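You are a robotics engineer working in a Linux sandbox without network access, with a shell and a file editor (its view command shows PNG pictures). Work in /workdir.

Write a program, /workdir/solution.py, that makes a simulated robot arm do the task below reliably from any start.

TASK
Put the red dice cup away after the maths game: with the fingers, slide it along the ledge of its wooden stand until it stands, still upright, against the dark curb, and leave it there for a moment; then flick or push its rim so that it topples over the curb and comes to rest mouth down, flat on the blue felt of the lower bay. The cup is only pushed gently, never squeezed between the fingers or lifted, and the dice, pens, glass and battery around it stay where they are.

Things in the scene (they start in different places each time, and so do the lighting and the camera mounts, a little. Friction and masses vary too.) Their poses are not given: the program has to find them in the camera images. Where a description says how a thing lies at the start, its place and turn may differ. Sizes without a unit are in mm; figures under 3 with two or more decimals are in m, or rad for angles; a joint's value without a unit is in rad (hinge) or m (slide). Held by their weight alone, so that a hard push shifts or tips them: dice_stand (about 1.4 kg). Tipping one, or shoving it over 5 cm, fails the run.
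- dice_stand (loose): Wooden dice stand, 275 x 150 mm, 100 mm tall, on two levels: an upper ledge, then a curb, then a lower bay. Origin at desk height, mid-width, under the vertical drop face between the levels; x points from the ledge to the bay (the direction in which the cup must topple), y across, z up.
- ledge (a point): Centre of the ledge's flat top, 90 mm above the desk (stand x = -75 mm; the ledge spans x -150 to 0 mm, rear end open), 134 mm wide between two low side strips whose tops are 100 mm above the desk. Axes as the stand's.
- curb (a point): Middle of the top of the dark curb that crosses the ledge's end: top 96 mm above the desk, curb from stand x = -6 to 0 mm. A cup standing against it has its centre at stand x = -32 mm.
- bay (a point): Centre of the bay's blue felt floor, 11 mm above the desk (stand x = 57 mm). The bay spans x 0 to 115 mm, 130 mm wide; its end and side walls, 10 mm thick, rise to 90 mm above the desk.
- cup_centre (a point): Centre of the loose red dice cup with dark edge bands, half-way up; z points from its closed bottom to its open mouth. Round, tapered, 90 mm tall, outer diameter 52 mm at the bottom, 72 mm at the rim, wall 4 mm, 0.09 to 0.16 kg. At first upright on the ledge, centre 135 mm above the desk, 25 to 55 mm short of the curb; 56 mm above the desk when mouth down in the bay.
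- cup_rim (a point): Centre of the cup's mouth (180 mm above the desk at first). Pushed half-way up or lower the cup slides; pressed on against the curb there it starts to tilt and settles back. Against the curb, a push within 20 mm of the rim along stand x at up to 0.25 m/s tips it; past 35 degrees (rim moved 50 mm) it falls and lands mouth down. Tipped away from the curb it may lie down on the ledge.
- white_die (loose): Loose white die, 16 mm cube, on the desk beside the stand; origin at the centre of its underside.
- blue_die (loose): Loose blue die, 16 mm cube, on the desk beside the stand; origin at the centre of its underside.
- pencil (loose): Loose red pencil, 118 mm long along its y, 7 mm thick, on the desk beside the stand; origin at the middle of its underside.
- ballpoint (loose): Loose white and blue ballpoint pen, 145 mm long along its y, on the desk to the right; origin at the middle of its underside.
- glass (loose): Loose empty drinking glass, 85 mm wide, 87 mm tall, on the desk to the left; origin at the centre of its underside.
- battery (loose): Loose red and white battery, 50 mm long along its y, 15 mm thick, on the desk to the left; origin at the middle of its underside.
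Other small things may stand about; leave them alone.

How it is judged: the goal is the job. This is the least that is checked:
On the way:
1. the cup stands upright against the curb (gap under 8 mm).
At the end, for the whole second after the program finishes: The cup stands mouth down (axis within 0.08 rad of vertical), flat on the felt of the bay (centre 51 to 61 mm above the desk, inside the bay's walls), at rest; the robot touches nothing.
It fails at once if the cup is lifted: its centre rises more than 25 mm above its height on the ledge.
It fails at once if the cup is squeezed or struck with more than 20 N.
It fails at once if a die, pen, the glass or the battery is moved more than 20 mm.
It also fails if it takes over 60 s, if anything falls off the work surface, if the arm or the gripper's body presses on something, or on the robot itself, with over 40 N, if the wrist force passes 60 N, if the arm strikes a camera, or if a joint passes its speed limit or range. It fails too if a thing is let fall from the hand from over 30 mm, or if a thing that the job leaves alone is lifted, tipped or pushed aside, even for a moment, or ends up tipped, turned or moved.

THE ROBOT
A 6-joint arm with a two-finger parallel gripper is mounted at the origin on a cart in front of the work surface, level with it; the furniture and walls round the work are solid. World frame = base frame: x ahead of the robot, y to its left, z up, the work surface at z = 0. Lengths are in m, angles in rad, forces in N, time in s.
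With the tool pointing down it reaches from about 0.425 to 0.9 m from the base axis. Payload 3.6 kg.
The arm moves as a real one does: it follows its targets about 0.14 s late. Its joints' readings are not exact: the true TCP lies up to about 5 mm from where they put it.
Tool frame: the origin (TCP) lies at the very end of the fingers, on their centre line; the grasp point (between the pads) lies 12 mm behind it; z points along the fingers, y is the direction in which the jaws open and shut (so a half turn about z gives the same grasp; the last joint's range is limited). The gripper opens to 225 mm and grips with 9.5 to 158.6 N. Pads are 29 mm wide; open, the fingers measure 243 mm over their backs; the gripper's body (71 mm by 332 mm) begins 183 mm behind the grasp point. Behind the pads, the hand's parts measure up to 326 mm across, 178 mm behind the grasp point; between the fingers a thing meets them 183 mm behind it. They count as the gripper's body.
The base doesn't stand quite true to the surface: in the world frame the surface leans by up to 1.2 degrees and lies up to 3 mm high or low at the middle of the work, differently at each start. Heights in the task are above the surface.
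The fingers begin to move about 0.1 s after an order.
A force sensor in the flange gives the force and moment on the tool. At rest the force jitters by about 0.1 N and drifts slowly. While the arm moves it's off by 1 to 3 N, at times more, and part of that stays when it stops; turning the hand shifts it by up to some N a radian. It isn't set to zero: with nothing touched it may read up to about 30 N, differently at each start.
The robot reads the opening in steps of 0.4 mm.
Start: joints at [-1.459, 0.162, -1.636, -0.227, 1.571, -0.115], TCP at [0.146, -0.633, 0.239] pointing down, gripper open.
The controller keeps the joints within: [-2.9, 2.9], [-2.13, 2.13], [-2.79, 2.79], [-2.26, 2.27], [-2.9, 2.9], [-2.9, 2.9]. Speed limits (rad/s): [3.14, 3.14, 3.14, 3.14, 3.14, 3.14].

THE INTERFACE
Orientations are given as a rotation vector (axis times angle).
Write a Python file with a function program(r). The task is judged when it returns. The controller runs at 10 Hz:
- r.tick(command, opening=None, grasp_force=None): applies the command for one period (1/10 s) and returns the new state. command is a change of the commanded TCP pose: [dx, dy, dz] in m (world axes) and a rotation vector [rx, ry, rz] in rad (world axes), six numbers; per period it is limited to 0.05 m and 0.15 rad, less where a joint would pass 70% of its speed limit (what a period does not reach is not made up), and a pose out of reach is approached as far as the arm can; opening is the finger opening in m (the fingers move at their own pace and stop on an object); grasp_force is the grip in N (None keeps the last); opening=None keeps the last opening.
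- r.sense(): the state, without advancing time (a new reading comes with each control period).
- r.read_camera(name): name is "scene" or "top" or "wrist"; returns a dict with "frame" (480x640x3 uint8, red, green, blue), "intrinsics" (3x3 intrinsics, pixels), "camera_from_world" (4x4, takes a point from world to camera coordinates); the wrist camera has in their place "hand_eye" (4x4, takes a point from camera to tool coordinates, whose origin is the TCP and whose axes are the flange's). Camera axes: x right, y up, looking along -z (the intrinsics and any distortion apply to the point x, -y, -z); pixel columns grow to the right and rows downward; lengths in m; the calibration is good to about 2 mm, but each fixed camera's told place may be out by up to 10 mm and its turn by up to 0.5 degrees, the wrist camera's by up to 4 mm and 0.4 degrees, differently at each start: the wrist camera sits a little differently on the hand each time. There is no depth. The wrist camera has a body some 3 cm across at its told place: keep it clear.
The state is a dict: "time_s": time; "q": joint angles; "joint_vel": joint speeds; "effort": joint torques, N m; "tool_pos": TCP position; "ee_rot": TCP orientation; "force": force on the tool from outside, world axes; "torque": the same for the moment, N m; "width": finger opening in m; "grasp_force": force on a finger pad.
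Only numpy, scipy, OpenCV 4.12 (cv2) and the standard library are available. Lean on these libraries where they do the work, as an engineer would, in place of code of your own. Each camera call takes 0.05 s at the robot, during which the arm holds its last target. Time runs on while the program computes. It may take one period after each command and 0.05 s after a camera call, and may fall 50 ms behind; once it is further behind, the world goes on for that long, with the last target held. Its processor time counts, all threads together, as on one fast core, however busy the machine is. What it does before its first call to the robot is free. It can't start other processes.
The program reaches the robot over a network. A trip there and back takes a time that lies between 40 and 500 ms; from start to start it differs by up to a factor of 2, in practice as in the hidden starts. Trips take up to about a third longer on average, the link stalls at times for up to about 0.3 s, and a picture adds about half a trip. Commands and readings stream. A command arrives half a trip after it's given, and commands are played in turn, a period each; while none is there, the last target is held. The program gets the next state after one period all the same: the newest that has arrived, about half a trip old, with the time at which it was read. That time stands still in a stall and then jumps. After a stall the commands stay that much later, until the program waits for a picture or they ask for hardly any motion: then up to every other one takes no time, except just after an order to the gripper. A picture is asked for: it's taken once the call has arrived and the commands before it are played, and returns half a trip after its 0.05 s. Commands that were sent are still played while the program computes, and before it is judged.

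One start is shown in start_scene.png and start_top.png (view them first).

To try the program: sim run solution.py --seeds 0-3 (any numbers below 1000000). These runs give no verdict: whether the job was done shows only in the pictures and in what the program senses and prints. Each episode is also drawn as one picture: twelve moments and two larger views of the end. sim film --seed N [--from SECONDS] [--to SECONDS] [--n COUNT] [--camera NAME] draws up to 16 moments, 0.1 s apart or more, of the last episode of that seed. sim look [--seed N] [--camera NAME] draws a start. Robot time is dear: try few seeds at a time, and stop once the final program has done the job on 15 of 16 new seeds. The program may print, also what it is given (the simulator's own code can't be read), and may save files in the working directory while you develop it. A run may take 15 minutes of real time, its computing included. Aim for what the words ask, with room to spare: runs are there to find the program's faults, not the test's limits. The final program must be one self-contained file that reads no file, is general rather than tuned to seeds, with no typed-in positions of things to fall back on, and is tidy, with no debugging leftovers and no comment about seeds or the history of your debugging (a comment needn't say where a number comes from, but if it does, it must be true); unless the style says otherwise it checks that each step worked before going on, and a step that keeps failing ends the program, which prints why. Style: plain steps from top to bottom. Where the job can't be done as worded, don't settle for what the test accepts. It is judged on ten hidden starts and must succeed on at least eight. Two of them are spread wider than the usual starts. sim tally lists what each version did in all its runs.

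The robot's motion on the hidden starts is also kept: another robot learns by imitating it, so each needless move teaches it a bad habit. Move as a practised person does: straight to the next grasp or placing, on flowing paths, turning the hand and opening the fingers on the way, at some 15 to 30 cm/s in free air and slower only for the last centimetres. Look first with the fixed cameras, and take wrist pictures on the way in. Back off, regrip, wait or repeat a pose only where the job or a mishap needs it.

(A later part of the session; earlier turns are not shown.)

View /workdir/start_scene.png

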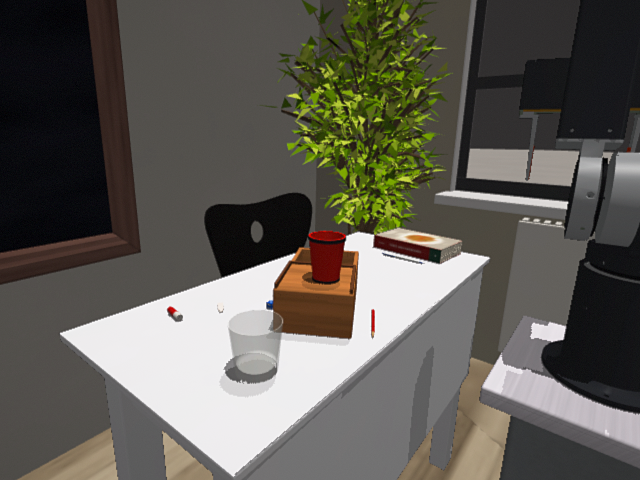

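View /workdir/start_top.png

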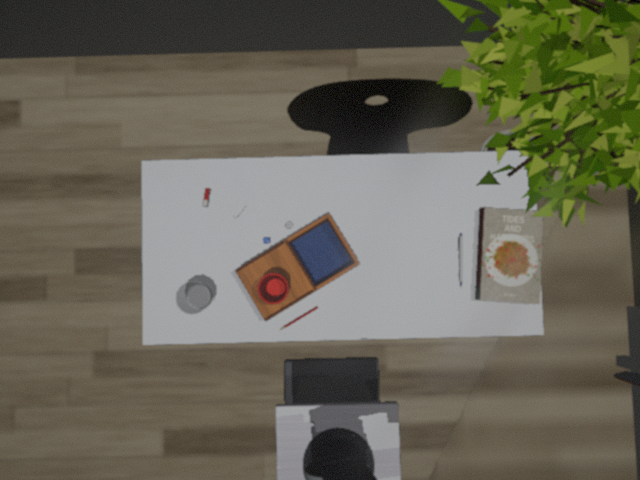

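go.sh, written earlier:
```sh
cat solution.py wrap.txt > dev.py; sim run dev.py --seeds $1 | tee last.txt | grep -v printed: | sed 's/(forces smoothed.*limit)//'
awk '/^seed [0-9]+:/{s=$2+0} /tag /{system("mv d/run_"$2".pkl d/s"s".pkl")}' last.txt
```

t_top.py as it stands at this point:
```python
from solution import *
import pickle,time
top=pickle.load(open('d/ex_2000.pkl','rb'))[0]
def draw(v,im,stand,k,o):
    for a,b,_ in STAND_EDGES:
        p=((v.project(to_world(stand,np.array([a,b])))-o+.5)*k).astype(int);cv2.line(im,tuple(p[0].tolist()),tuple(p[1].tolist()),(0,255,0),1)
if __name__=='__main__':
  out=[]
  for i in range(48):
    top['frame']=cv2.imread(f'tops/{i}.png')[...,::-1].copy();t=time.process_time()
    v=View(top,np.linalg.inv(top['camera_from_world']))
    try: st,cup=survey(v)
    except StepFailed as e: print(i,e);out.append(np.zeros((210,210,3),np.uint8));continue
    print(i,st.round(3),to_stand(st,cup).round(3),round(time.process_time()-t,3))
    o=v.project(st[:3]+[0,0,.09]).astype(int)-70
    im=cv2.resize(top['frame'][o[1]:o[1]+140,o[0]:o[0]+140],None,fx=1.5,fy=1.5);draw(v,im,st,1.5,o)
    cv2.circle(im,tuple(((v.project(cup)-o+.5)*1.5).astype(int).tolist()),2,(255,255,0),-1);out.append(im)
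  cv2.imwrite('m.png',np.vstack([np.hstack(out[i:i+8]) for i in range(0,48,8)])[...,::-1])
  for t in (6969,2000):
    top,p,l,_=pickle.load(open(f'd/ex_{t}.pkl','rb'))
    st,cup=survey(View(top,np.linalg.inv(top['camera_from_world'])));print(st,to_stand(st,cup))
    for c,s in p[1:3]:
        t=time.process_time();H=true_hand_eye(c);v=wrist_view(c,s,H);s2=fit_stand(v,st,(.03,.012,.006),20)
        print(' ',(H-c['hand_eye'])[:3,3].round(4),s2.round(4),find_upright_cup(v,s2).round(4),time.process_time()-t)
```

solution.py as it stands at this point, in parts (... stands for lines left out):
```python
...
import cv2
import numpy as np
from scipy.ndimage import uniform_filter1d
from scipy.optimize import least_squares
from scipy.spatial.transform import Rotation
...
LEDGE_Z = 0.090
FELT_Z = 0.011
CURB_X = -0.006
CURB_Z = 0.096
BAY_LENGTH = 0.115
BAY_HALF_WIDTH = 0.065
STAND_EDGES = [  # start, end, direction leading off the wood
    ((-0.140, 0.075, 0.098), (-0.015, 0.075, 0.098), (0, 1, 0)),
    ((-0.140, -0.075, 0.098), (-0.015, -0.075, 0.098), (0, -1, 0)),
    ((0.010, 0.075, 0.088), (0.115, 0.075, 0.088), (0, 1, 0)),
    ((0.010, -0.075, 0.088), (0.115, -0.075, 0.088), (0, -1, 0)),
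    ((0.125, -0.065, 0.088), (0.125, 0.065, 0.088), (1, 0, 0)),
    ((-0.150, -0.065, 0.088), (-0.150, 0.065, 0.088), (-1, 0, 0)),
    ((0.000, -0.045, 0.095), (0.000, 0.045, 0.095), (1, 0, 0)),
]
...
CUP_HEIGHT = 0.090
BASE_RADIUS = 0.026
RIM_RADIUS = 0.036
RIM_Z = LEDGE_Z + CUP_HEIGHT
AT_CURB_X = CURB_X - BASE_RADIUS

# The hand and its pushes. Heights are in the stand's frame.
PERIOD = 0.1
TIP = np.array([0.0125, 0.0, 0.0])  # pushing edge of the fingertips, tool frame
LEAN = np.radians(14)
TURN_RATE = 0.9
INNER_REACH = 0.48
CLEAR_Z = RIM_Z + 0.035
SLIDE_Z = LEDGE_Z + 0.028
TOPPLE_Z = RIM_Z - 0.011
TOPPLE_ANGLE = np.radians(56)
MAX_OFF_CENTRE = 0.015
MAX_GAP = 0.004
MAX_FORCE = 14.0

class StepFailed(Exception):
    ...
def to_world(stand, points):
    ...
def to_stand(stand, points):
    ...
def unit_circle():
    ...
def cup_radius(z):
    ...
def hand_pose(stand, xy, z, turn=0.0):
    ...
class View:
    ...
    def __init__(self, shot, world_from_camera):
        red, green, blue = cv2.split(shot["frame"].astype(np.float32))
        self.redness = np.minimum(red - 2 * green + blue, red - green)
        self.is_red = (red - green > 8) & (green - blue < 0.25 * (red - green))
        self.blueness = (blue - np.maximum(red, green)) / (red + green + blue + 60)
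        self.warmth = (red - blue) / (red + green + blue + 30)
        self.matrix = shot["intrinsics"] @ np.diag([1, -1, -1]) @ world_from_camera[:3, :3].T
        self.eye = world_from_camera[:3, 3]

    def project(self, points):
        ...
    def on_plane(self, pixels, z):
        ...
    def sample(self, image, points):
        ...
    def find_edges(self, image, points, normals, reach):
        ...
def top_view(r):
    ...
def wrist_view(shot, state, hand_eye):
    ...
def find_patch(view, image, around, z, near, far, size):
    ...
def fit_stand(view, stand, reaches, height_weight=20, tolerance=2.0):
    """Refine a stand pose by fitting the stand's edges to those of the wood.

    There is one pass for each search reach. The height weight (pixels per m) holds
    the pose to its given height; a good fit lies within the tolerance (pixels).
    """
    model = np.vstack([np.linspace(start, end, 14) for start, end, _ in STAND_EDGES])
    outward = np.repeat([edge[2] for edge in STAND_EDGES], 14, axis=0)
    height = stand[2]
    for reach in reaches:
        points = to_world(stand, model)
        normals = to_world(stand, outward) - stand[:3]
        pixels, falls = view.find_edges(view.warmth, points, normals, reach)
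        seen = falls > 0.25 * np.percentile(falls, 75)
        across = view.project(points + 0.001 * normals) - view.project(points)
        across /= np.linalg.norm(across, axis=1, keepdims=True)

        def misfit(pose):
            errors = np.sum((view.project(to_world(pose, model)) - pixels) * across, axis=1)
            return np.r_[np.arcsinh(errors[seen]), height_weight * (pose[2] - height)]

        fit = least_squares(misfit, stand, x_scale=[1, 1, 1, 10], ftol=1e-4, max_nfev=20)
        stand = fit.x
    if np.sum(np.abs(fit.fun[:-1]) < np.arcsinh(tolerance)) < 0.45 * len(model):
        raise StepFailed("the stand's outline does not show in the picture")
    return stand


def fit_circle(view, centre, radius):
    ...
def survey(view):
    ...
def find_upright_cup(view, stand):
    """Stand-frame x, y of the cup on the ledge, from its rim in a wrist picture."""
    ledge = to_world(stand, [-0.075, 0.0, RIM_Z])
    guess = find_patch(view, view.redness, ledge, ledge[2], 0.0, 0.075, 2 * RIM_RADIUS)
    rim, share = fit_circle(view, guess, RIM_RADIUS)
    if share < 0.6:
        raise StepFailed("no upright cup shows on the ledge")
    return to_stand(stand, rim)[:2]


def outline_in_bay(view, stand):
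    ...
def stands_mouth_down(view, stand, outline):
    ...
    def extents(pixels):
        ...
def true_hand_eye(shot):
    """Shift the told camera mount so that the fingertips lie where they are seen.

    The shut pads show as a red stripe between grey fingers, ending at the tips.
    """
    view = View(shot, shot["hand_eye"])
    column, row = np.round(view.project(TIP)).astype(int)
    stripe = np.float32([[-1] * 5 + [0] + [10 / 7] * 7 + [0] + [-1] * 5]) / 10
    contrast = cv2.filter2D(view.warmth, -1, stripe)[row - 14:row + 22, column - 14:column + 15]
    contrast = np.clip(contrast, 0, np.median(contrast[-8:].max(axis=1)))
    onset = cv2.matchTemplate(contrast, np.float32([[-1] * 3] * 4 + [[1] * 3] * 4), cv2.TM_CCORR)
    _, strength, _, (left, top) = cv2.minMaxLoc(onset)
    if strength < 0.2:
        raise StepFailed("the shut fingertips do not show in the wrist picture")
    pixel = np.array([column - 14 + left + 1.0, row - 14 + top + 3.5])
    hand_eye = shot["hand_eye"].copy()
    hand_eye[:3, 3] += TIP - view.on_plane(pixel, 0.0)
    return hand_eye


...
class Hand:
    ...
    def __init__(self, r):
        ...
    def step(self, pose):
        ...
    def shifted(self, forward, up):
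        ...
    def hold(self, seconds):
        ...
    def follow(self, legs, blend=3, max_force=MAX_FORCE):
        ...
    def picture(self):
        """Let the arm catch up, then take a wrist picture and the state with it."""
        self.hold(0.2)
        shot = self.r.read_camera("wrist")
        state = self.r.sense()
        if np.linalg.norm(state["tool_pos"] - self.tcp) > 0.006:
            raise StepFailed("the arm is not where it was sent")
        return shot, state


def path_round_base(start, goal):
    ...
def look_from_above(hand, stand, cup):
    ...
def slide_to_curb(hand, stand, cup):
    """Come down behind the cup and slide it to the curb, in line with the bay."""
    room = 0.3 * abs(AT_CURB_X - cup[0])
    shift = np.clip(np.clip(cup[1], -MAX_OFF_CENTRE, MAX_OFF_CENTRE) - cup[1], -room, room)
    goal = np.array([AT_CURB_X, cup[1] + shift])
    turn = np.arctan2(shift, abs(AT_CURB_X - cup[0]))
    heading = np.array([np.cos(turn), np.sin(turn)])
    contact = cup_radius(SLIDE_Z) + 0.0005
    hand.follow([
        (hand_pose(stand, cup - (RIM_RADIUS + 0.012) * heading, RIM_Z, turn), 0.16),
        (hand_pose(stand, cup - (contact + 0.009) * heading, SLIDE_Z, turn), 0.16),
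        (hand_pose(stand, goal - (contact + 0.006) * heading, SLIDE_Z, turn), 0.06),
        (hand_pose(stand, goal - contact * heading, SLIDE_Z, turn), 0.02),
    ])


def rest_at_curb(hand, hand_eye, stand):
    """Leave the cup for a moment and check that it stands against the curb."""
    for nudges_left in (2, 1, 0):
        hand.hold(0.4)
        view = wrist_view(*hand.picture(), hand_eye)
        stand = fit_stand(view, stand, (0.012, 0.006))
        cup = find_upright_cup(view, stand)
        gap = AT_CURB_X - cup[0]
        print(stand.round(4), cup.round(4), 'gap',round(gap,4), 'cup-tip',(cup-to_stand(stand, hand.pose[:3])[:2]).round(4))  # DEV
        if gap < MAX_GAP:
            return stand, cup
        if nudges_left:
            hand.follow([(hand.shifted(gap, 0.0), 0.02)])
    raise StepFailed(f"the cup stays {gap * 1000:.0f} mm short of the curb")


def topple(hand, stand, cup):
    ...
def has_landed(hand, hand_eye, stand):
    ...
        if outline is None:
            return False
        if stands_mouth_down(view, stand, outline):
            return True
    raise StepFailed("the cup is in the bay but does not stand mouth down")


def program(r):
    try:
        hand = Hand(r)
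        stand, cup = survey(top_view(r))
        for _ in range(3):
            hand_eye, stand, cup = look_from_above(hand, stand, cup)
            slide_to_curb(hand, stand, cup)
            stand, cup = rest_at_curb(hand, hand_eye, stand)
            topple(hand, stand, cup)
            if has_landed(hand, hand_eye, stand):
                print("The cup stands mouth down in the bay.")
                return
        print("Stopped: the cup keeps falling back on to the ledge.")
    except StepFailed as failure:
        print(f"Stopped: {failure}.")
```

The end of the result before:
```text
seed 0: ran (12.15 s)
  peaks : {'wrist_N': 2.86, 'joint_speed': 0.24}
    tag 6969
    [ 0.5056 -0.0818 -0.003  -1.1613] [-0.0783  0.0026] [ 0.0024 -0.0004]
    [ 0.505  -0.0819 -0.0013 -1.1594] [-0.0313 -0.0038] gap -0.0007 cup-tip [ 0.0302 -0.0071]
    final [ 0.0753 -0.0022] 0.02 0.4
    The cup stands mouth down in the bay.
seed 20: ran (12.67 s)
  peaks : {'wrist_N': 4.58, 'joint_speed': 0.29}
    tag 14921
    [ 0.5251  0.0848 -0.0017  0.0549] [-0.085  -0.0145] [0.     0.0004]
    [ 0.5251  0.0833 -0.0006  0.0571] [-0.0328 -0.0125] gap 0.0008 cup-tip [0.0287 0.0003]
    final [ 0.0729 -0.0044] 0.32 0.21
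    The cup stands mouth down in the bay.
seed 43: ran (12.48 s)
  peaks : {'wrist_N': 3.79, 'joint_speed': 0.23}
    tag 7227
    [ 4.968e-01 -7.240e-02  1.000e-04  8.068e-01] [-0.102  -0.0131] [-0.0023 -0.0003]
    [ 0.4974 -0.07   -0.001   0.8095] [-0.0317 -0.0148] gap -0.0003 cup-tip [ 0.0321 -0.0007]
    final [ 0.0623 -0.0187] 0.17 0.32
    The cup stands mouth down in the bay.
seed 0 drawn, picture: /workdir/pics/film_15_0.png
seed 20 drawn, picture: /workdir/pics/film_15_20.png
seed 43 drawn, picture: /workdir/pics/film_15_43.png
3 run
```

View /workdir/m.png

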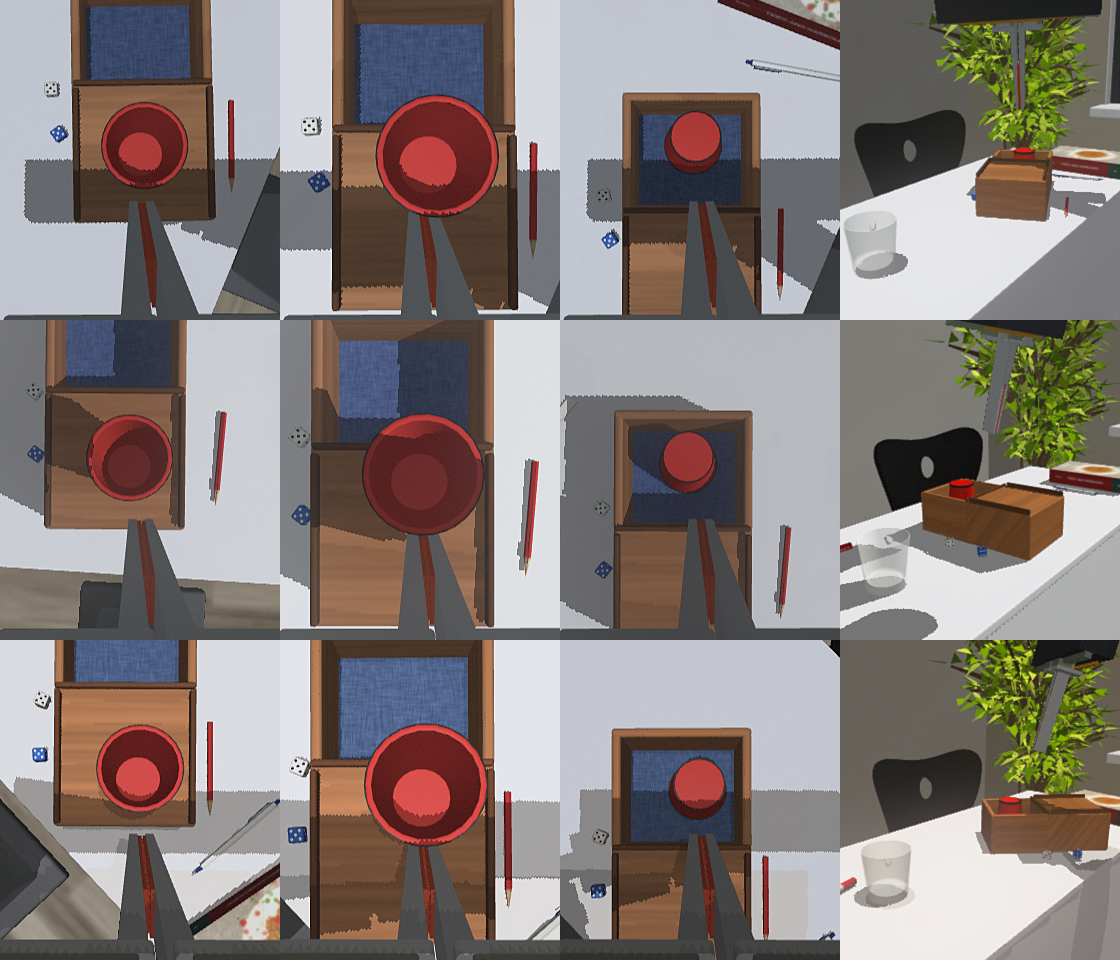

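```bash
cd /workdir; cat > t3.py <<'E'
import pickle,sys
src=open('solution.py').read().replace("    if strength <","    print(' tip',round(strength,2),end='')\n    if strength <").replace("    if share <","    print(' share',round(share,2),end='')\n    if share <").replace("    if np.sum(np.abs(fit.fun","    print(' edges',(np.sum(np.abs(fit.fun[:-1]) < np.arcsinh(tolerance))/len(model)).round(2),end='')\n    if np.sum(np.abs(fit.fun");exec(src)
o=[]
for a in sys.argv[1:]:
    log,p=pickle.load(open(f'd/s{a}.pkl','rb'));print(a,end='')
    st,cup=survey(View(p[0][1],np.linalg.inv(p[0][1]['camera_from_world'])))
    c=p[1][1];H=true_hand_eye(c)
    im=cv2.resize(c['frame'][235:285,315:365],None,fx=7,fy=7,interpolation=0)
    cv2.circle(im,tuple(((View(c,H).project(TIP)-[315,235]+.5)*7).astype(int).tolist()),3,(0,255,0),-1);o.append(im)
    for k in (1,2):
        v=wrist_view(p[k][1],p[k][2],H);st=fit_stand(v,st,(.035,.015,.006)[k-1:]);cup=find_upright_cup(v,st)
    s=p[2][2];tip=to_stand(st,s['tool_pos']+Rotation.from_rotvec(s['ee_rot']).apply(TIP))
    print(' tip',(tip*1000).round(1),'cup-tip',round((cup[0]-tip[0])*1000,1),'F',round(s['grasp_force'],1),'maxpad',round(max(x['grasp_force'] for x in log),1))
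cv2.imwrite('m.png',np.vstack([np.hstack((o+[o[0]*0]*3)[i:i+4]) for i in range(0,len(o),4)])[...,::-1])
E
python3 t3.py 0 1 20 25 28 36 43; sed -i 's/to_stand(st,cup)/cup/; s/v.project(cup)/v.project(to_world(st,np.r_[cup,.135]))/; s/m.png/m2.png/' t_top.py; python3 t_top.py | grep -c "does not"
```

View /workdir/m.png

```text
0 edges 1.0 tip 2.81 edges 0.96 share 1.0 edges 0.8 share 1.0 tip [-61.2   3.1 116.7] cup-tip 30.0 F 0.1 maxpad 0.3
1 edges 0.98 tip 1.85 edges 0.99 share 1.0 edges 0.8 share 1.0 tip [-61.    1.8 117.1] cup-tip 30.3 F 1.7 maxpad 1.8
20 edges 1.0 tip 2.06 edges 0.95 share 1.0 edges 0.71 share 1.0 tip [-61.7 -13.1 117.5] cup-tip 28.7 F 1.5 maxpad 1.6
25 edges 1.0 tip 3.1 edges 0.96 share 1.0 edges 0.78 share 1.0 tip [-61.   -3.2 117.7] cup-tip 30.1 F 1.9 maxpad 2.0
28 edges 0.99 tip 3.78 edges 0.73 share 1.0 edges 0.8 share 1.0 tip [-64.4   4.2 121.4] cup-tip 30.1 F 1.9 maxpad 1.9
36 edges 1.0 tip 3.19 edges 0.91 share 1.0 edges 0.85 share 1.0 tip [-61.9  -3.3 120.1] cup-tip 29.2 F 1.2 maxpad 1.3
43 edges 1.0 tip 3.64 edges 0.83 share 1.0 edges 0.81 share 1.0 tip [-63.9 -14.4 119.7] cup-tip 32.2 F 1.2 maxpad 1.7
0
```

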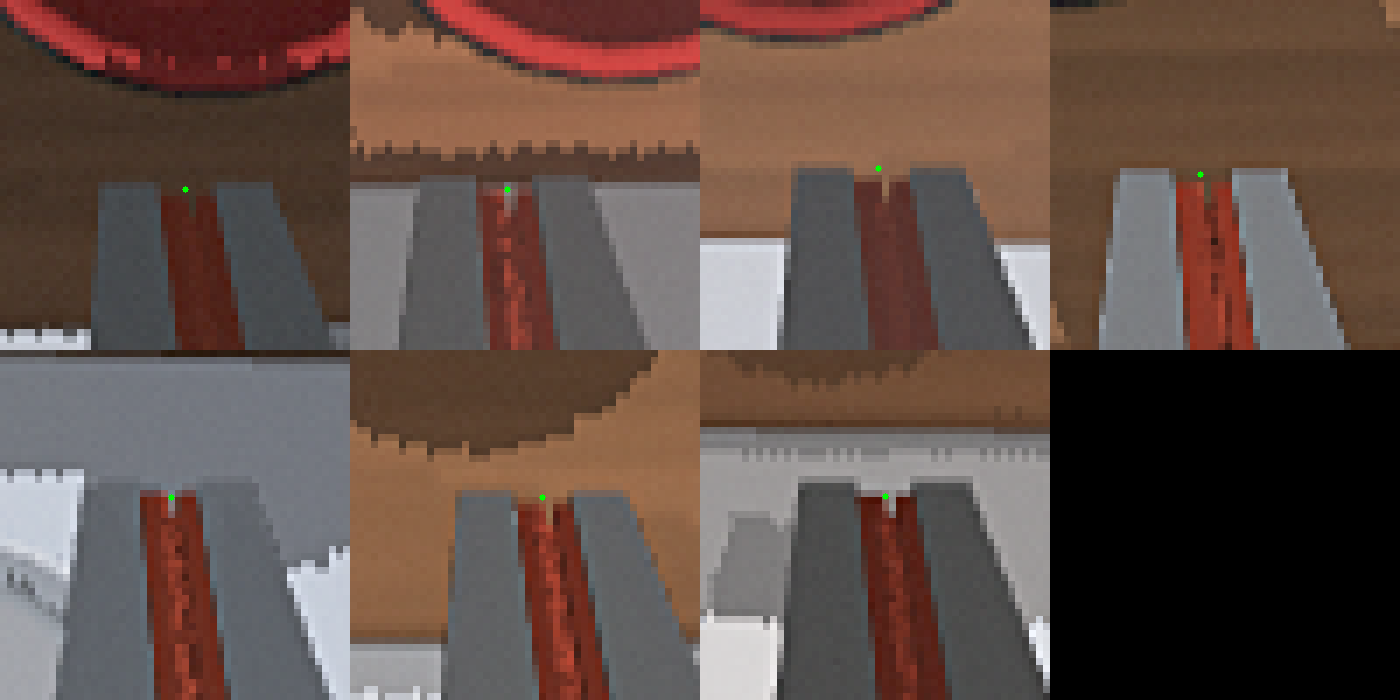

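```bash
cd /workdir; python3 - <<'E'
s=open('solution.py').read()
s=s.replace('np.minimum(red - 2 * green + blue, red - green)','red - green - 1.6 * np.maximum(green - blue, 0)  # near zero on wood')
s=s.replace('cv2.filter2D(view.warmth,','cv2.filter2D(view.redness,').replace('strength < 0.2','strength < 40')
s=s.replace('cup_radius(SLIDE_Z) + 0.0005','cup_radius(SLIDE_Z) + TIP_LEAD').replace('LEDGE_Z + 0.028','LEDGE_Z + 0.034')
s=s.replace('# pushing edge of the fingertips, tool frame\n',"# front corner of the pads' ends, tool frame\nTIP_LEAD = 0.002  # the fingers touch a thing this far ahead of that corner\n")
s=s.replace('''        if np.linalg.norm(state["tool_pos"] - self.tcp) > 0.006:
            raise StepFailed("the arm is not where it was sent")
''','''        error = state["tool_pos"] - self.tcp
        if np.linalg.norm(error) > 0.025:
            raise StepFailed("the arm is not where it was sent")
        if np.linalg.norm(error) > 0.005:  # a move cut short at a joint limit is not made up
            self.tcp = self.tcp + error
            self.pose = self.pose + np.r_[error, 0, 0]
''')
open('solution.py','w').write(s)
open('probe.py','w').write(s+'''
def program(r):
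    h=Hand(r)
    h.follow([(p,.29) for p in path_round_base(h.pose,np.array([.345,0,.212,0,LEAN]))],7,28)
    h.rest_force=r.sense()['force']
    for p,v in (([.355,0,.119],.16),([.42,0,.119],.06)):
        h.follow([(np.r_[p,0,LEAN],v)]);h.hold(.4);s=r.sense();print(s['q'].round(3),(s['tool_pos']-h.tcp).round(4),s['effort'].round(1))
''')
E
python3 t3.py 0 1 20 25 28 36 43; python3 t_top.py | awk '{printf "%s | ",$0} NR%2==0{print ""}'; sim run probe.py --seeds 44
```

View /workdir/m.png

```text
0 edges 1.0 tip 287.86 edges 0.96 share 1.0 edges 0.8 share 1.0 tip [-62.    2.4 116.5] cup-tip 30.7 F 0.1 maxpad 0.3
1 edges 0.98 tip 343.64 edges 0.99 share 1.0 edges 0.8 share 1.0 tip [-61.    1.8 117.1] cup-tip 30.2 F 1.7 maxpad 1.8
20 edges 1.0 tip 272.17 edges 0.97 share 1.0 edges 0.7 share 1.0 tip [-63.2 -13.9 117.1] cup-tip 30.3 F 1.5 maxpad 1.6
25 edges 1.0 tip 523.01 edges 0.96 share 1.0 edges 0.79 share 1.0 tip [-61.7  -3.9 117.4] cup-tip 30.8 F 1.9 maxpad 2.0
28 edges 0.99 tip 452.93 edges 0.76 share 1.0 edges 0.8 share 1.0 tip [-63.6   4.2 121.6] cup-tip 29.4 F 1.9 maxpad 1.9
36 edges 1.0 tip 431.0 edges 0.96 share 1.0 edges 0.85 share 1.0 tip [-63.4  -4.1 119.8] cup-tip 30.7 F 1.2 maxpad 1.3
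43 edges 1.0 tip 342.09 edges 0.83 share 1.0 edges 0.81 share 1.0 tip [-63.9 -14.4 119.7] cup-tip 32.2 F 1.2 maxpad 1.7
0 [ 0.47  -0.095 -0.    -1.181] [-0.076  0.007] 0.035 | 1 [ 0.648  0.046 -0.     1.068] [-0.097  0.004] 0.025 | 
2 [ 0.591  0.029 -0.    -0.984] [-0.078 -0.012] 0.031 | 3 [ 0.587 -0.028 -0.     0.202] [-0.074  0.011] 0.029 | 
4 [ 0.571 -0.018 -0.    -0.993] [-0.092  0.015] 0.025 | 5 [ 0.577  0.152 -0.    -0.525] [-0.089  0.007] 0.031 | 
6 [ 0.538  0.058 -0.    -0.332] [-0.064  0.015] 0.026 | 7 [ 0.538  0.218 -0.    -0.658] [-0.068 -0.002] 0.024 | 
8 [ 0.523  0.135 -0.     0.692] [-0.066  0.007] 0.029 | 9 [ 0.567 -0.037 -0.     0.63 ] [-0.051 -0.013] 0.032 | 
10 [ 0.597 -0.064 -0.    -0.818] [-0.071 -0.001] 0.027 | 11 [ 0.517  0.095 -0.    -1.156] [-0.092 -0.002] 0.03 | 
12 [ 0.509  0.048 -0.    -0.804] [-0.086  0.011] 0.032 | 13 [ 0.608 -0.002 -0.    -0.575] [-0.07   0.008] 0.03 | 
14 [ 0.506 -0.108 -0.     0.871] [-0.09 -0.  ] 0.024 | 15 [ 0.578  0.058 -0.    -1.102] [-0.061  0.002] 0.025 | 
16 [ 0.52  -0.107 -0.    -0.379] [-0.094  0.016] 0.032 | 17 [ 0.611  0.03  -0.    -0.316] [-0.064 -0.007] 0.025 | 
18 [ 0.477 -0.063 -0.    -1.029] [-0.084 -0.001] 0.027 | 19 [ 0.612  0.037 -0.    -1.042] [-0.065 -0.001] 0.025 | 
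20 [ 0.508  0.096 -0.     0.056] [-0.081 -0.013] 0.032 | 21 [ 0.534  0.142 -0.    -1.038] [-0.098 -0.007] 0.029 | 
22 [ 0.595  0.033 -0.     0.345] [-0.059  0.005] 0.032 | 23 [ 0.632 -0.032 -0.    -0.983] [-0.086 -0.002] 0.029 | 
24 [ 0.495 -0.087 -0.    -0.012] [-0.077 -0.011] 0.025 | 25 [ 0.568 -0.136 -0.    -0.361] [-0.06  -0.013] 0.024 | 
26 [ 0.546 -0.003 -0.     0.491] [-0.071 -0.   ] 0.031 | 27 [ 0.625 -0.076 -0.    -0.455] [-0.075  0.012] 0.03 | 
28 [ 0.509  0.232 -0.    -1.117] [-0.113  0.009] 0.024 | 29 [ 0.557 -0.06  -0.    -0.572] [-0.062 -0.013] 0.028 | 
30 [ 0.642  0.069 -0.     0.204] [-0.078  0.015] 0.028 | 31 [ 0.535 -0.119 -0.    -0.09 ] [-0.078  0.005] 0.026 | 
32 [ 0.594  0.119 -0.    -0.45 ] [-0.054 -0.016] 0.027 | 33 [ 0.589  0.068 -0.    -0.583] [-0.077  0.015] 0.031 | 
34 [ 0.525  0.061 -0.     0.364] [-0.092  0.016] 0.029 | 35 [ 0.504  0.078 -0.     1.048] [-0.068 -0.003] 0.032 | 
36 [ 0.461 -0.115 -0.    -0.249] [-0.065 -0.003] 0.024 | 37 [ 0.505 -0.067 -0.     0.452] [-0.078  0.005] 0.026 | 
38 [ 0.56  -0.104 -0.     0.299] [-0.074 -0.012] 0.025 | 39 [ 0.621  0.012 -0.    -0.454] [-0.068  0.007] 0.029 | 
40 [ 0.606  0.031 -0.    -1.095] [-0.108  0.013] 0.026 | 41 [ 0.54   0.015 -0.     0.752] [-0.091 -0.006] 0.036 | 
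42 [ 0.558  0.072 -0.     0.433] [-0.096  0.007] 0.035 | 43 [ 0.482 -0.07  -0.     0.801] [-0.104 -0.018] 0.024 | 
44 [ 0.639 -0.105 -0.     1.11 ] [-0.103  0.001] 0.022 | 45 [ 0.494 -0.095 -0.     0.742] [-0.093 -0.012] 0.025 | 
46 [ 0.54  -0.125 -0.     0.28 ] [-0.086 -0.019] 0.026 | 47 [ 0.626 -0.006 -0.    -0.937] [-0.071  0.011] 0.025 | 
[ 5.10823030e-01 -8.52903711e-02 -1.64888654e-04 -1.17679337e+00] [-0.07835577  0.00244405] |   [ 0.0032 -0.0011  0.    ] [ 0.5053 -0.0805 -0.0029 -1.1607] [-0.0785  0.0026] 0.017302149999999905 | 
  [ 0.0032 -0.0011  0.    ] [ 0.5066 -0.0823 -0.0028 -1.1612] [-0.0784  0.0025] 0.014793889999999976 | [ 6.47964547e-01  4.63816597e-02 -1.52376006e-04  1.07012819e+00] [-0.09713114  0.00380782] | 
  [0.0024 0.0026 0.    ] [ 0.657   0.0393 -0.0039  1.082 ] [-0.0981  0.003 ] 0.015700509999999834 |   [0.0024 0.0026 0.    ] [ 0.6578  0.0367 -0.0042  1.0744] [-0.0983  0.0028] 0.013986239999999928 | 
seed 44: ran (7.27 s)
  peaks (forces smoothed over 0.04 s; joint_speed as a share of its limit): {'wrist_N': 2.13, 'joint_speed': 0.24}
  printed:
    [-0.307 -0.825 -2.789 -0.629  1.644 -0.299] [ 0.0005 -0.0005  0.0036] [ 13.1  31.4  24.  -18.7  -1.4   1.8]
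    [-0.242 -0.451 -2.747 -0.961  1.629 -0.235] [-0.0006 -0.0003  0.0018] [ 13.2  17.5  51.  -18.7  -1.4   1.8]
seed 44 drawn, picture: /workdir/pics/film_16_44.png
1 run
```

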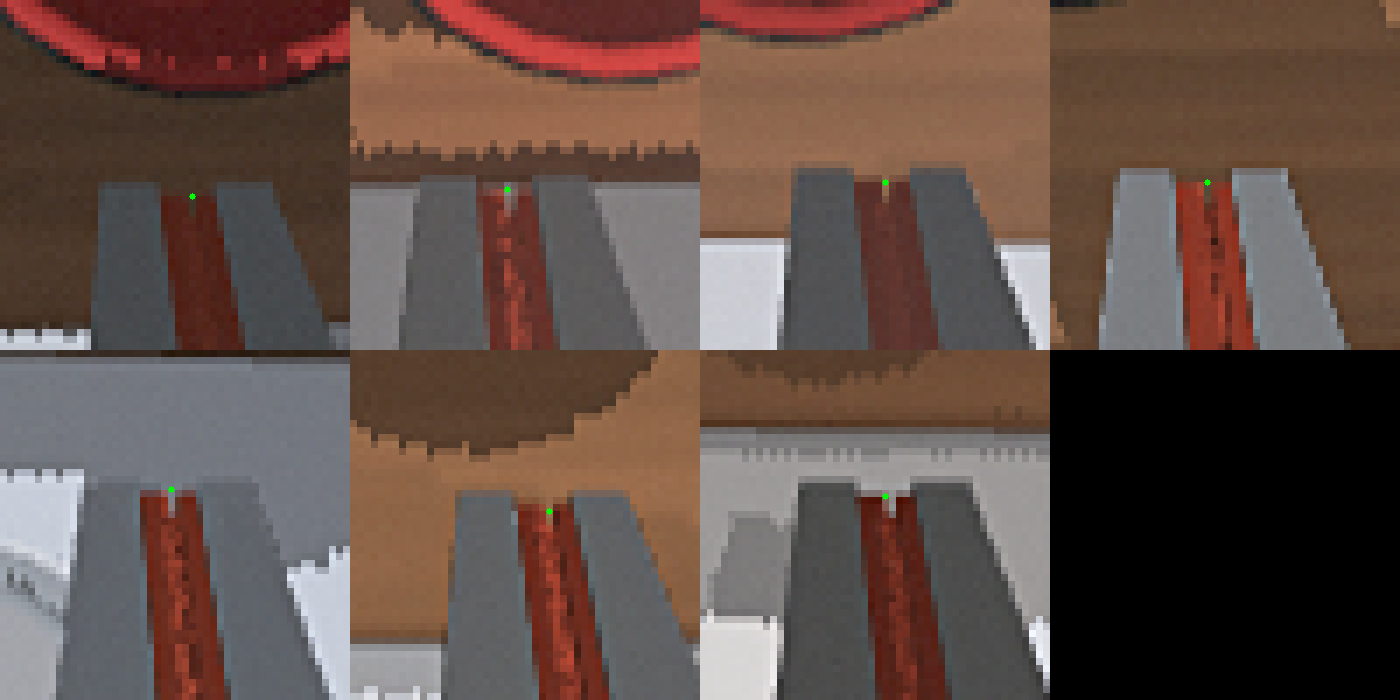

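```bash
cd /workdir; sed -i '/# DEV$/d' solution.py; python3 - <<'E'
s=open('solution.py').read()
s=s.replace('''        if gap < MAX_GAP:
''','''        if gap < MAX_GAP:
            print(f"The cup stands against the curb (measured gap {gap * 1000:.1f} mm).")
''')
open('solution.py','w').write(s)
E
sed -n '195,275p' solution.py; sim run solution.py --seeds 100-105 | sed 's/(forces smoothed.*limit)//'
```

```text
    origin = bay[:2] - BAY_LENGTH / 2 * np.array([np.cos(yaw), np.sin(yaw)])
    stand = fit_stand(view, np.r_[origin, 0.0, yaw], (0.045, 0.025, 0.015),
                      height_weight=3000, tolerance=4.5)
    return stand, to_stand(stand, cup)[:2]


def find_upright_cup(view, stand):
    """Stand-frame x, y of the cup on the ledge, from its rim in a wrist picture."""
    ledge = to_world(stand, [-0.075, 0.0, RIM_Z])
    guess = find_patch(view, view.redness, ledge, ledge[2], 0.0, 0.075, 2 * RIM_RADIUS)
    rim, share = fit_circle(view, guess, RIM_RADIUS)
    if share < 0.6:
        raise StepFailed("no upright cup shows on the ledge")
    return to_stand(stand, rim)[:2]


def outline_in_bay(view, stand):
    """Pixels round the largest red shape in the bay, or None if the bay is empty."""
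    mask = cv2.morphologyEx(view.is_red.astype(np.uint8), cv2.MORPH_CLOSE, np.ones((3, 3)))
    disc = cv2.getStructuringElement(cv2.MORPH_ELLIPSE, (21, 21))
    contours, _ = cv2.findContours(cv2.morphologyEx(mask, cv2.MORPH_OPEN, disc),
                                   cv2.RETR_EXTERNAL, cv2.CHAIN_APPROX_NONE)
    for contour in sorted(contours, key=cv2.contourArea, reverse=True):
        x, y, _ = to_stand(stand, view.on_plane(contour[:, 0].mean(axis=0), LEDGE_Z))
        if 0 < x < BAY_LENGTH and abs(y) < BAY_HALF_WIDTH:
            return contour[:, 0]
    return None


def stands_mouth_down(view, stand, outline):
    """Whether an outline is that of the cup standing mouth down on the felt."""
    ring = unit_circle()
    cup = np.vstack([RIM_RADIUS * ring + [0, 0, FELT_Z],
                     BASE_RADIUS * ring + [0, 0, FELT_Z + CUP_HEIGHT]])

    def extents(pixels):
        return (pixels @ ring[:, :2].T).max(axis=0)

    seen = extents(outline)
    fit = least_squares(lambda xy: extents(view.project(to_world(stand, cup + [*xy, 0]))) - seen,
                        [BAY_LENGTH / 2, 0.0])
    return abs(fit.fun.mean()) < 2.0 and fit.fun.std() < 0.8


def true_hand_eye(shot):
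    """Shift the told camera mount so that the fingertips lie where they are seen.

    The shut pads show as a red stripe between grey fingers, ending at the tips.
    """
    view = View(shot, shot["hand_eye"])
    column, row = np.round(view.project(TIP)).astype(int)
    stripe = np.float32([[-1] * 5 + [0] + [10 / 7] * 7 + [0] + [-1] * 5]) / 10
    contrast = cv2.filter2D(view.redness, -1, stripe)[row - 14:row + 22, column - 14:column + 15]
    contrast = np.clip(contrast, 0, np.median(contrast[-8:].max(axis=1)))
    onset = cv2.matchTemplate(contrast, np.float32([[-1] * 3] * 4 + [[1] * 3] * 4), cv2.TM_CCORR)
    _, strength, _, (left, top) = cv2.minMaxLoc(onset)
    if strength < 40:
        raise StepFailed("the shut fingertips do not show in the wrist picture")
    pixel = np.array([column - 14 + left + 1.0, row - 14 + top + 3.5])
    hand_eye = shot["hand_eye"].copy()
    hand_eye[:3, 3] += TIP - view.on_plane(pixel, 0.0)
    return hand_eye


# ------------------------------------------------------------------ motion

class Hand:
    """Moves the shut fingers. A hand pose is [tip x, tip y, tip z, yaw, lean]."""

    def __init__(self, r):
        self.r = r
        state = r.sense()
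        self.rest_force = state["force"]
        self.tcp = state["tool_pos"]
        self.rotation = Rotation.from_rotvec(state["ee_rot"])
        yaw, pitch, _ = self.rotation.as_euler("ZYX")
        self.pose = np.r_[self.tcp + self.rotation.apply(TIP), yaw, -pitch]

    def step(self, pose):
        rotation = Rotation.from_euler("ZYX", [pose[3], -pose[4], np.pi])
        tcp = pose[:3] - rotation.apply(TIP)
seed 100: ran (12.65 s)
  peaks : {'wrist_N': 3.32, 'joint_speed': 0.22}
  printed:
    The cup stands against the curb (measured gap -0.3 mm).
    The cup stands mouth down in the bay.
seed 101: ran (10.12 s)
  peaks : {'wrist_N': 5.54, 'joint_speed': 0.25}
  printed:
    The cup stands against the curb (measured gap 2.0 mm).
    The cup stands mouth down in the bay.
seed 102: ran (11.4 s)
  peaks : {'wrist_N': 3.28, 'joint_speed': 0.23}
  printed:
    The cup stands against the curb (measured gap 2.6 mm).
    The cup stands mouth down in the bay.
seed 103: ran (10.45 s)
  peaks : {'wrist_N': 5.42, 'joint_speed': 0.2}
  printed:
    The cup stands against the curb (measured gap 0.7 mm).
    The cup stands mouth down in the bay.
seed 104: ran (11.1 s)
  peaks : {'wrist_N': 3.2, 'joint_speed': 0.23}
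  printed:
    The cup stands against the curb (measured gap -0.9 mm).
    The cup stands mouth down in the bay.
seed 105: ran (11.15 s)
  peaks : {'wrist_N': 2.55, 'joint_speed': 0.26}
  printed:
    The cup stands against the curb (measured gap -0.1 mm).
    The cup stands mouth down in the bay.
seed 100 drawn, picture: /workdir/pics/film_22_100.png
seed 101 drawn, picture: /workdir/pics/film_22_101.png
seed 102 drawn, picture: /workdir/pics/film_22_102.png
seed 103 drawn, picture: /workdir/pics/film_22_103.png
seed 104 drawn, picture: /workdir/pics/film_22_104.png
seed 105 drawn, picture: /workdir/pics/film_22_105.png
6 run
```

View /workdir/pics/film_22_101.png

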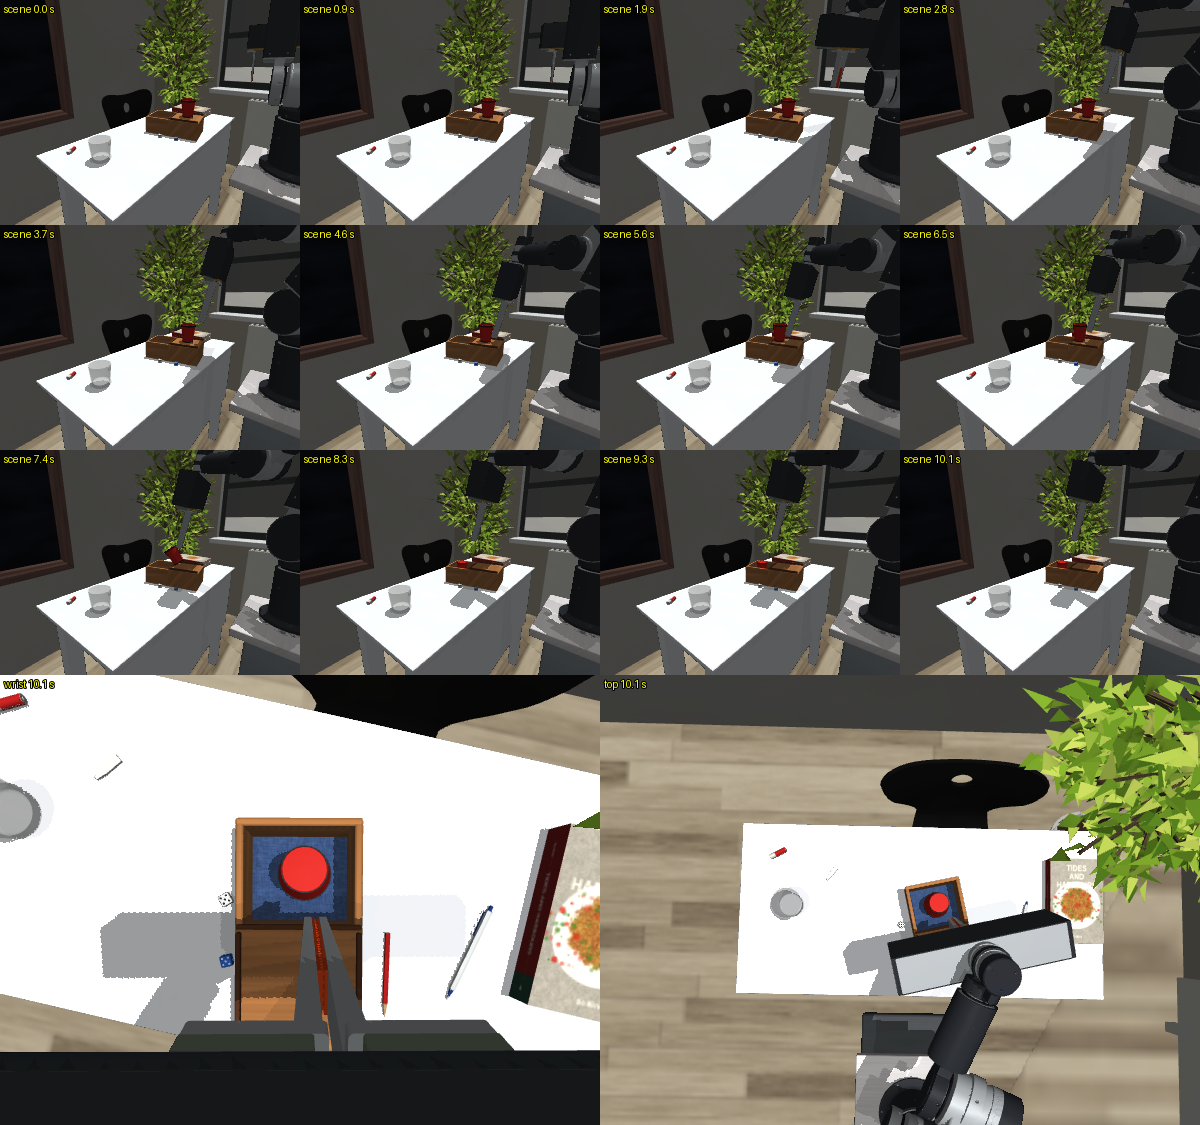

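```bash
cd /workdir; sim run solution.py --seeds 106-110 | sed 's/(forces smoothed.*limit)//' | tee a.txt; if [ $(grep -c "stands mouth down in" a.txt) -ge 4 ]; then sim run solution.py --seeds 111-115 | sed 's/(forces smoothed.*limit)//'; fi
python3 -c "
import cv2,glob,numpy as np
o=[]
for s in range(100,116):
    f=glob.glob(f'pics/film_*_{s}.png')
    o.append(cv2.putText(cv2.resize(cv2.imread(f[0])[780:1030,180:440],None,fx=1.4,fy=1.4),str(s),(3,20),0,.7,(0,160,0),2) if f else o[0]*0)
cv2.imwrite('m.png',np.vstack([np.hstack(o[i:i+4]) for i in range(0,16,4)]))"
```

View /workdir/m.png

```text
seed 106: ran (10.77 s)
  peaks : {'wrist_N': 4.01, 'joint_speed': 0.25}
  printed:
    The cup stands against the curb (measured gap 1.3 mm).
    The cup stands mouth down in the bay.
seed 107: ran (10.04 s)
  peaks : {'wrist_N': 2.91, 'joint_speed': 0.24}
  printed:
    The cup stands against the curb (measured gap -0.2 mm).
    The cup stands mouth down in the bay.
seed 108: ran (11.07 s)
  peaks : {'wrist_N': 5.29, 'joint_speed': 0.26}
  printed:
    The cup stands against the curb (measured gap 2.1 mm).
    The cup stands mouth down in the bay.
seed 109: ran (11.72 s)
  peaks : {'wrist_N': 6.13, 'joint_speed': 0.22}
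  printed:
    The cup stands against the curb (measured gap 2.4 mm).
    The cup stands mouth down in the bay.
seed 110: ran (10.82 s)
  peaks : {'wrist_N': 4.95, 'joint_speed': 0.26}
  printed:
    The cup stands against the curb (measured gap 3.0 mm).
    The cup stands mouth down in the bay.
seed 106 drawn, picture: /workdir/pics/film_27_106.png
seed 107 drawn, picture: /workdir/pics/film_27_107.png
seed 108 drawn, picture: /workdir/pics/film_27_108.png
seed 109 drawn, picture: /workdir/pics/film_27_109.png
seed 110 drawn, picture: /workdir/pics/film_27_110.png
5 run
seed 111: ran (10.43 s)
  peaks : {'wrist_N': 4.69, 'joint_speed': 0.2}
  printed:
    The cup stands against the curb (measured gap 0.2 mm).
    The cup stands mouth down in the bay.
seed 112: ran (12.52 s)
  peaks : {'wrist_N': 3.71, 'joint_speed': 0.21}
  printed:
    The cup stands against the curb (measured gap 1.7 mm).
    The cup stands mouth down in the bay.
seed 113: ran (10.79 s)
  peaks : {'wrist_N': 4.57, 'joint_speed': 0.25}
  printed:
    The cup stands against the curb (measured gap 1.1 mm).
    The cup stands mouth down in the bay.
seed 114: ran (10.72 s)
  peaks : {'wrist_N': 3.41, 'joint_speed': 0.19}
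  printed:
    The cup stands against the curb (measured gap 1.3 mm).
    The cup stands mouth down in the bay.
seed 115: ran (10.95 s)
  peaks : {'wrist_N': 3.97, 'joint_speed': 0.2}
  printed:
    The cup stands against the curb (measured gap 1.8 mm).
    The cup stands mouth down in the bay.
seed 111 drawn, picture: /workdir/pics/film_32_111.png
seed 112 drawn, picture: /workdir/pics/film_32_112.png
seed 113 drawn, picture: /workdir/pics/film_32_113.png
seed 114 drawn, picture: /workdir/pics/film_32_114.png
seed 115 drawn, picture: /workdir/pics/film_32_115.png
5 run
```

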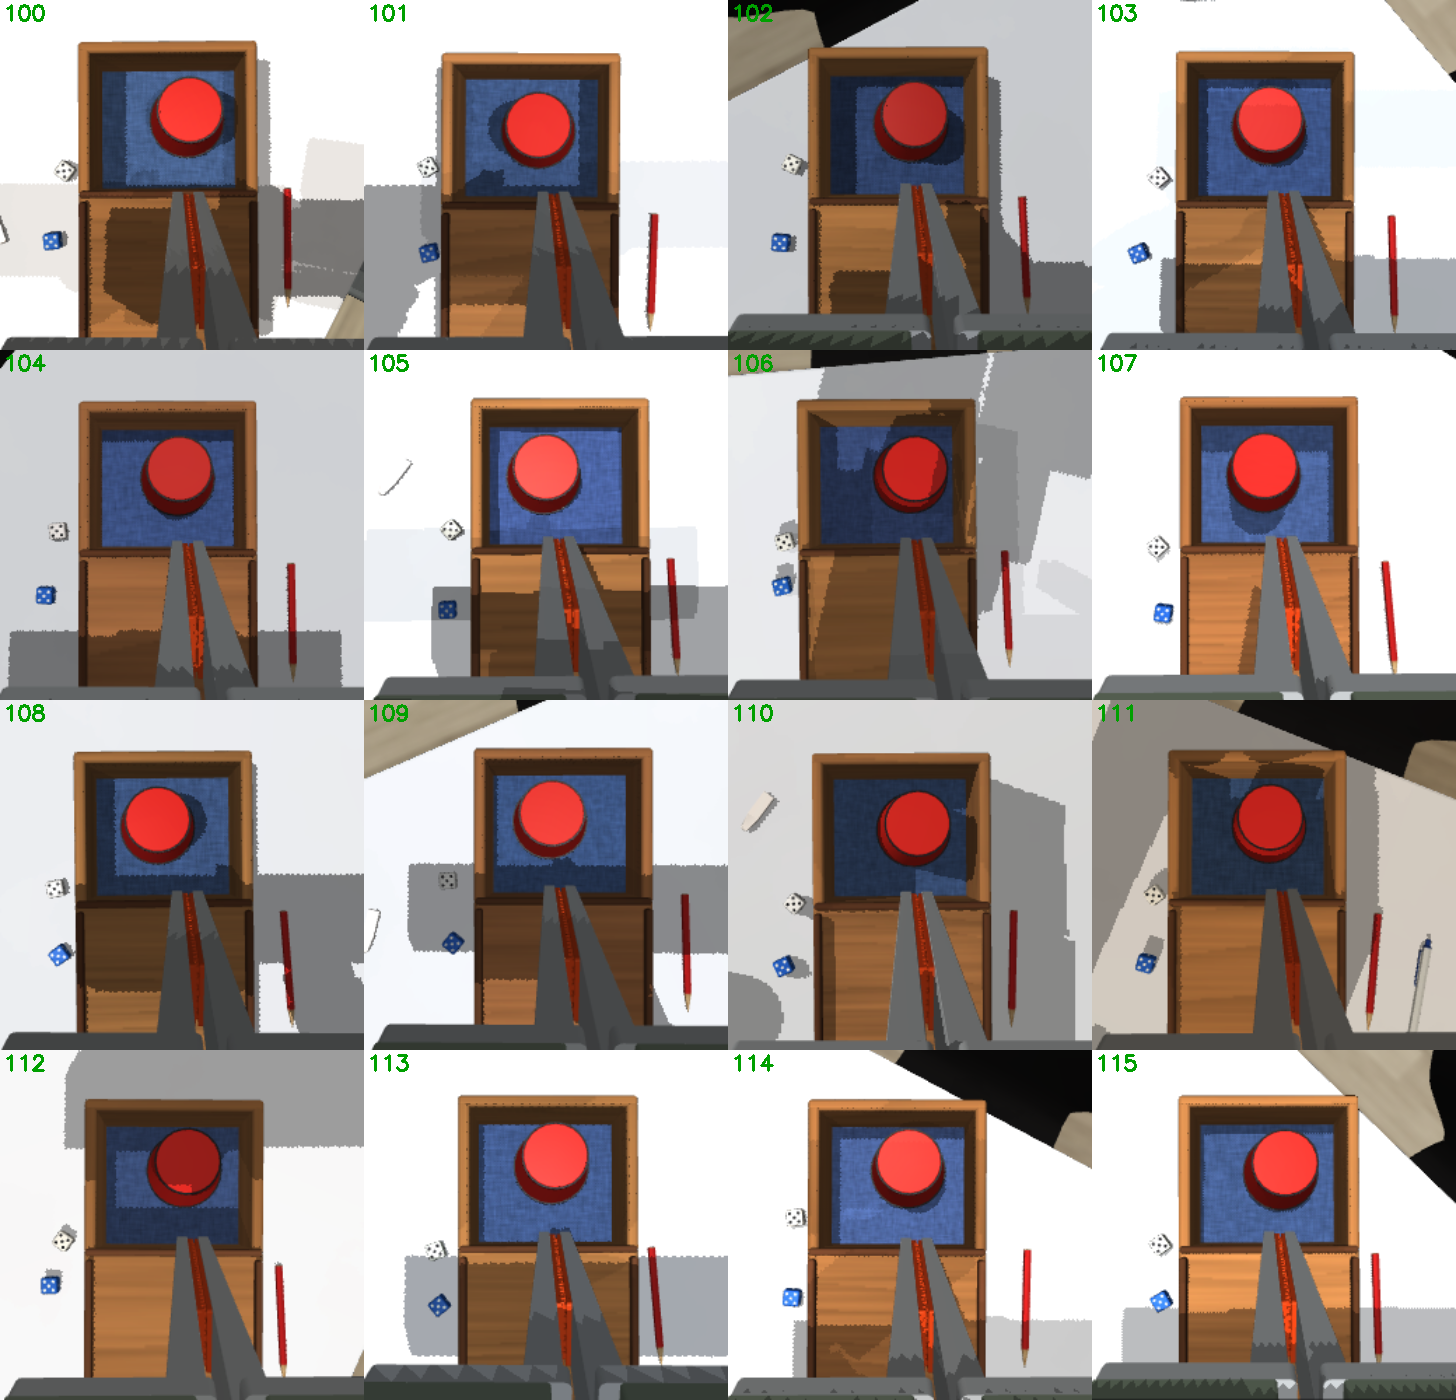

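```bash
cd /workdir; sim tally; grep -nE "DEV|seed|open\(|pickle" solution.py; python3 -m py_compile solution.py && wc -l solution.py; rm -f dev.py probe.py dump.py explore.py kin.py t2.py t3.py t_top.py show.py go.sh wrap.txt last.txt a.txt f.txt f.png m.png m2.png
```

```text
version 1, dump.py: 2 runs, on seeds 0-1; peak wrist force 0 N, highest fall 0 mm, largest shift of a thing to be left alone 0 mm
version 2, explore.py: 2 runs, on seeds 0-1; peak wrist force 2 N, highest fall 0 mm, largest shift of a thing to be left alone 0 mm
version 3, dev.py: 2 runs, on seeds 0-1; peak wrist force 11 N, highest fall 16 mm, largest shift of a thing to be left alone 0 mm
version 4, dev.py: 6 runs, on seeds 0,20,25,28,36,43; peak wrist force 5 N, highest fall 1 mm, largest shift of a thing to be left alone 0 mm
version 5, dev.py: 3 runs, on seeds 0,20,43; peak wrist force 5 N, highest fall 11 mm, largest shift of a thing to be left alone 0 mm
version 6, probe.py: 1 runs, on seeds 44; peak wrist force 2 N, highest fall 0 mm, largest shift of a thing to be left alone 0 mm
version 7, solution.py as it stands: 16 runs, on seeds 100-115; peak wrist force 6 N, highest fall 16 mm, largest shift of a thing to be left alone 0 mm
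426 solution.py
```

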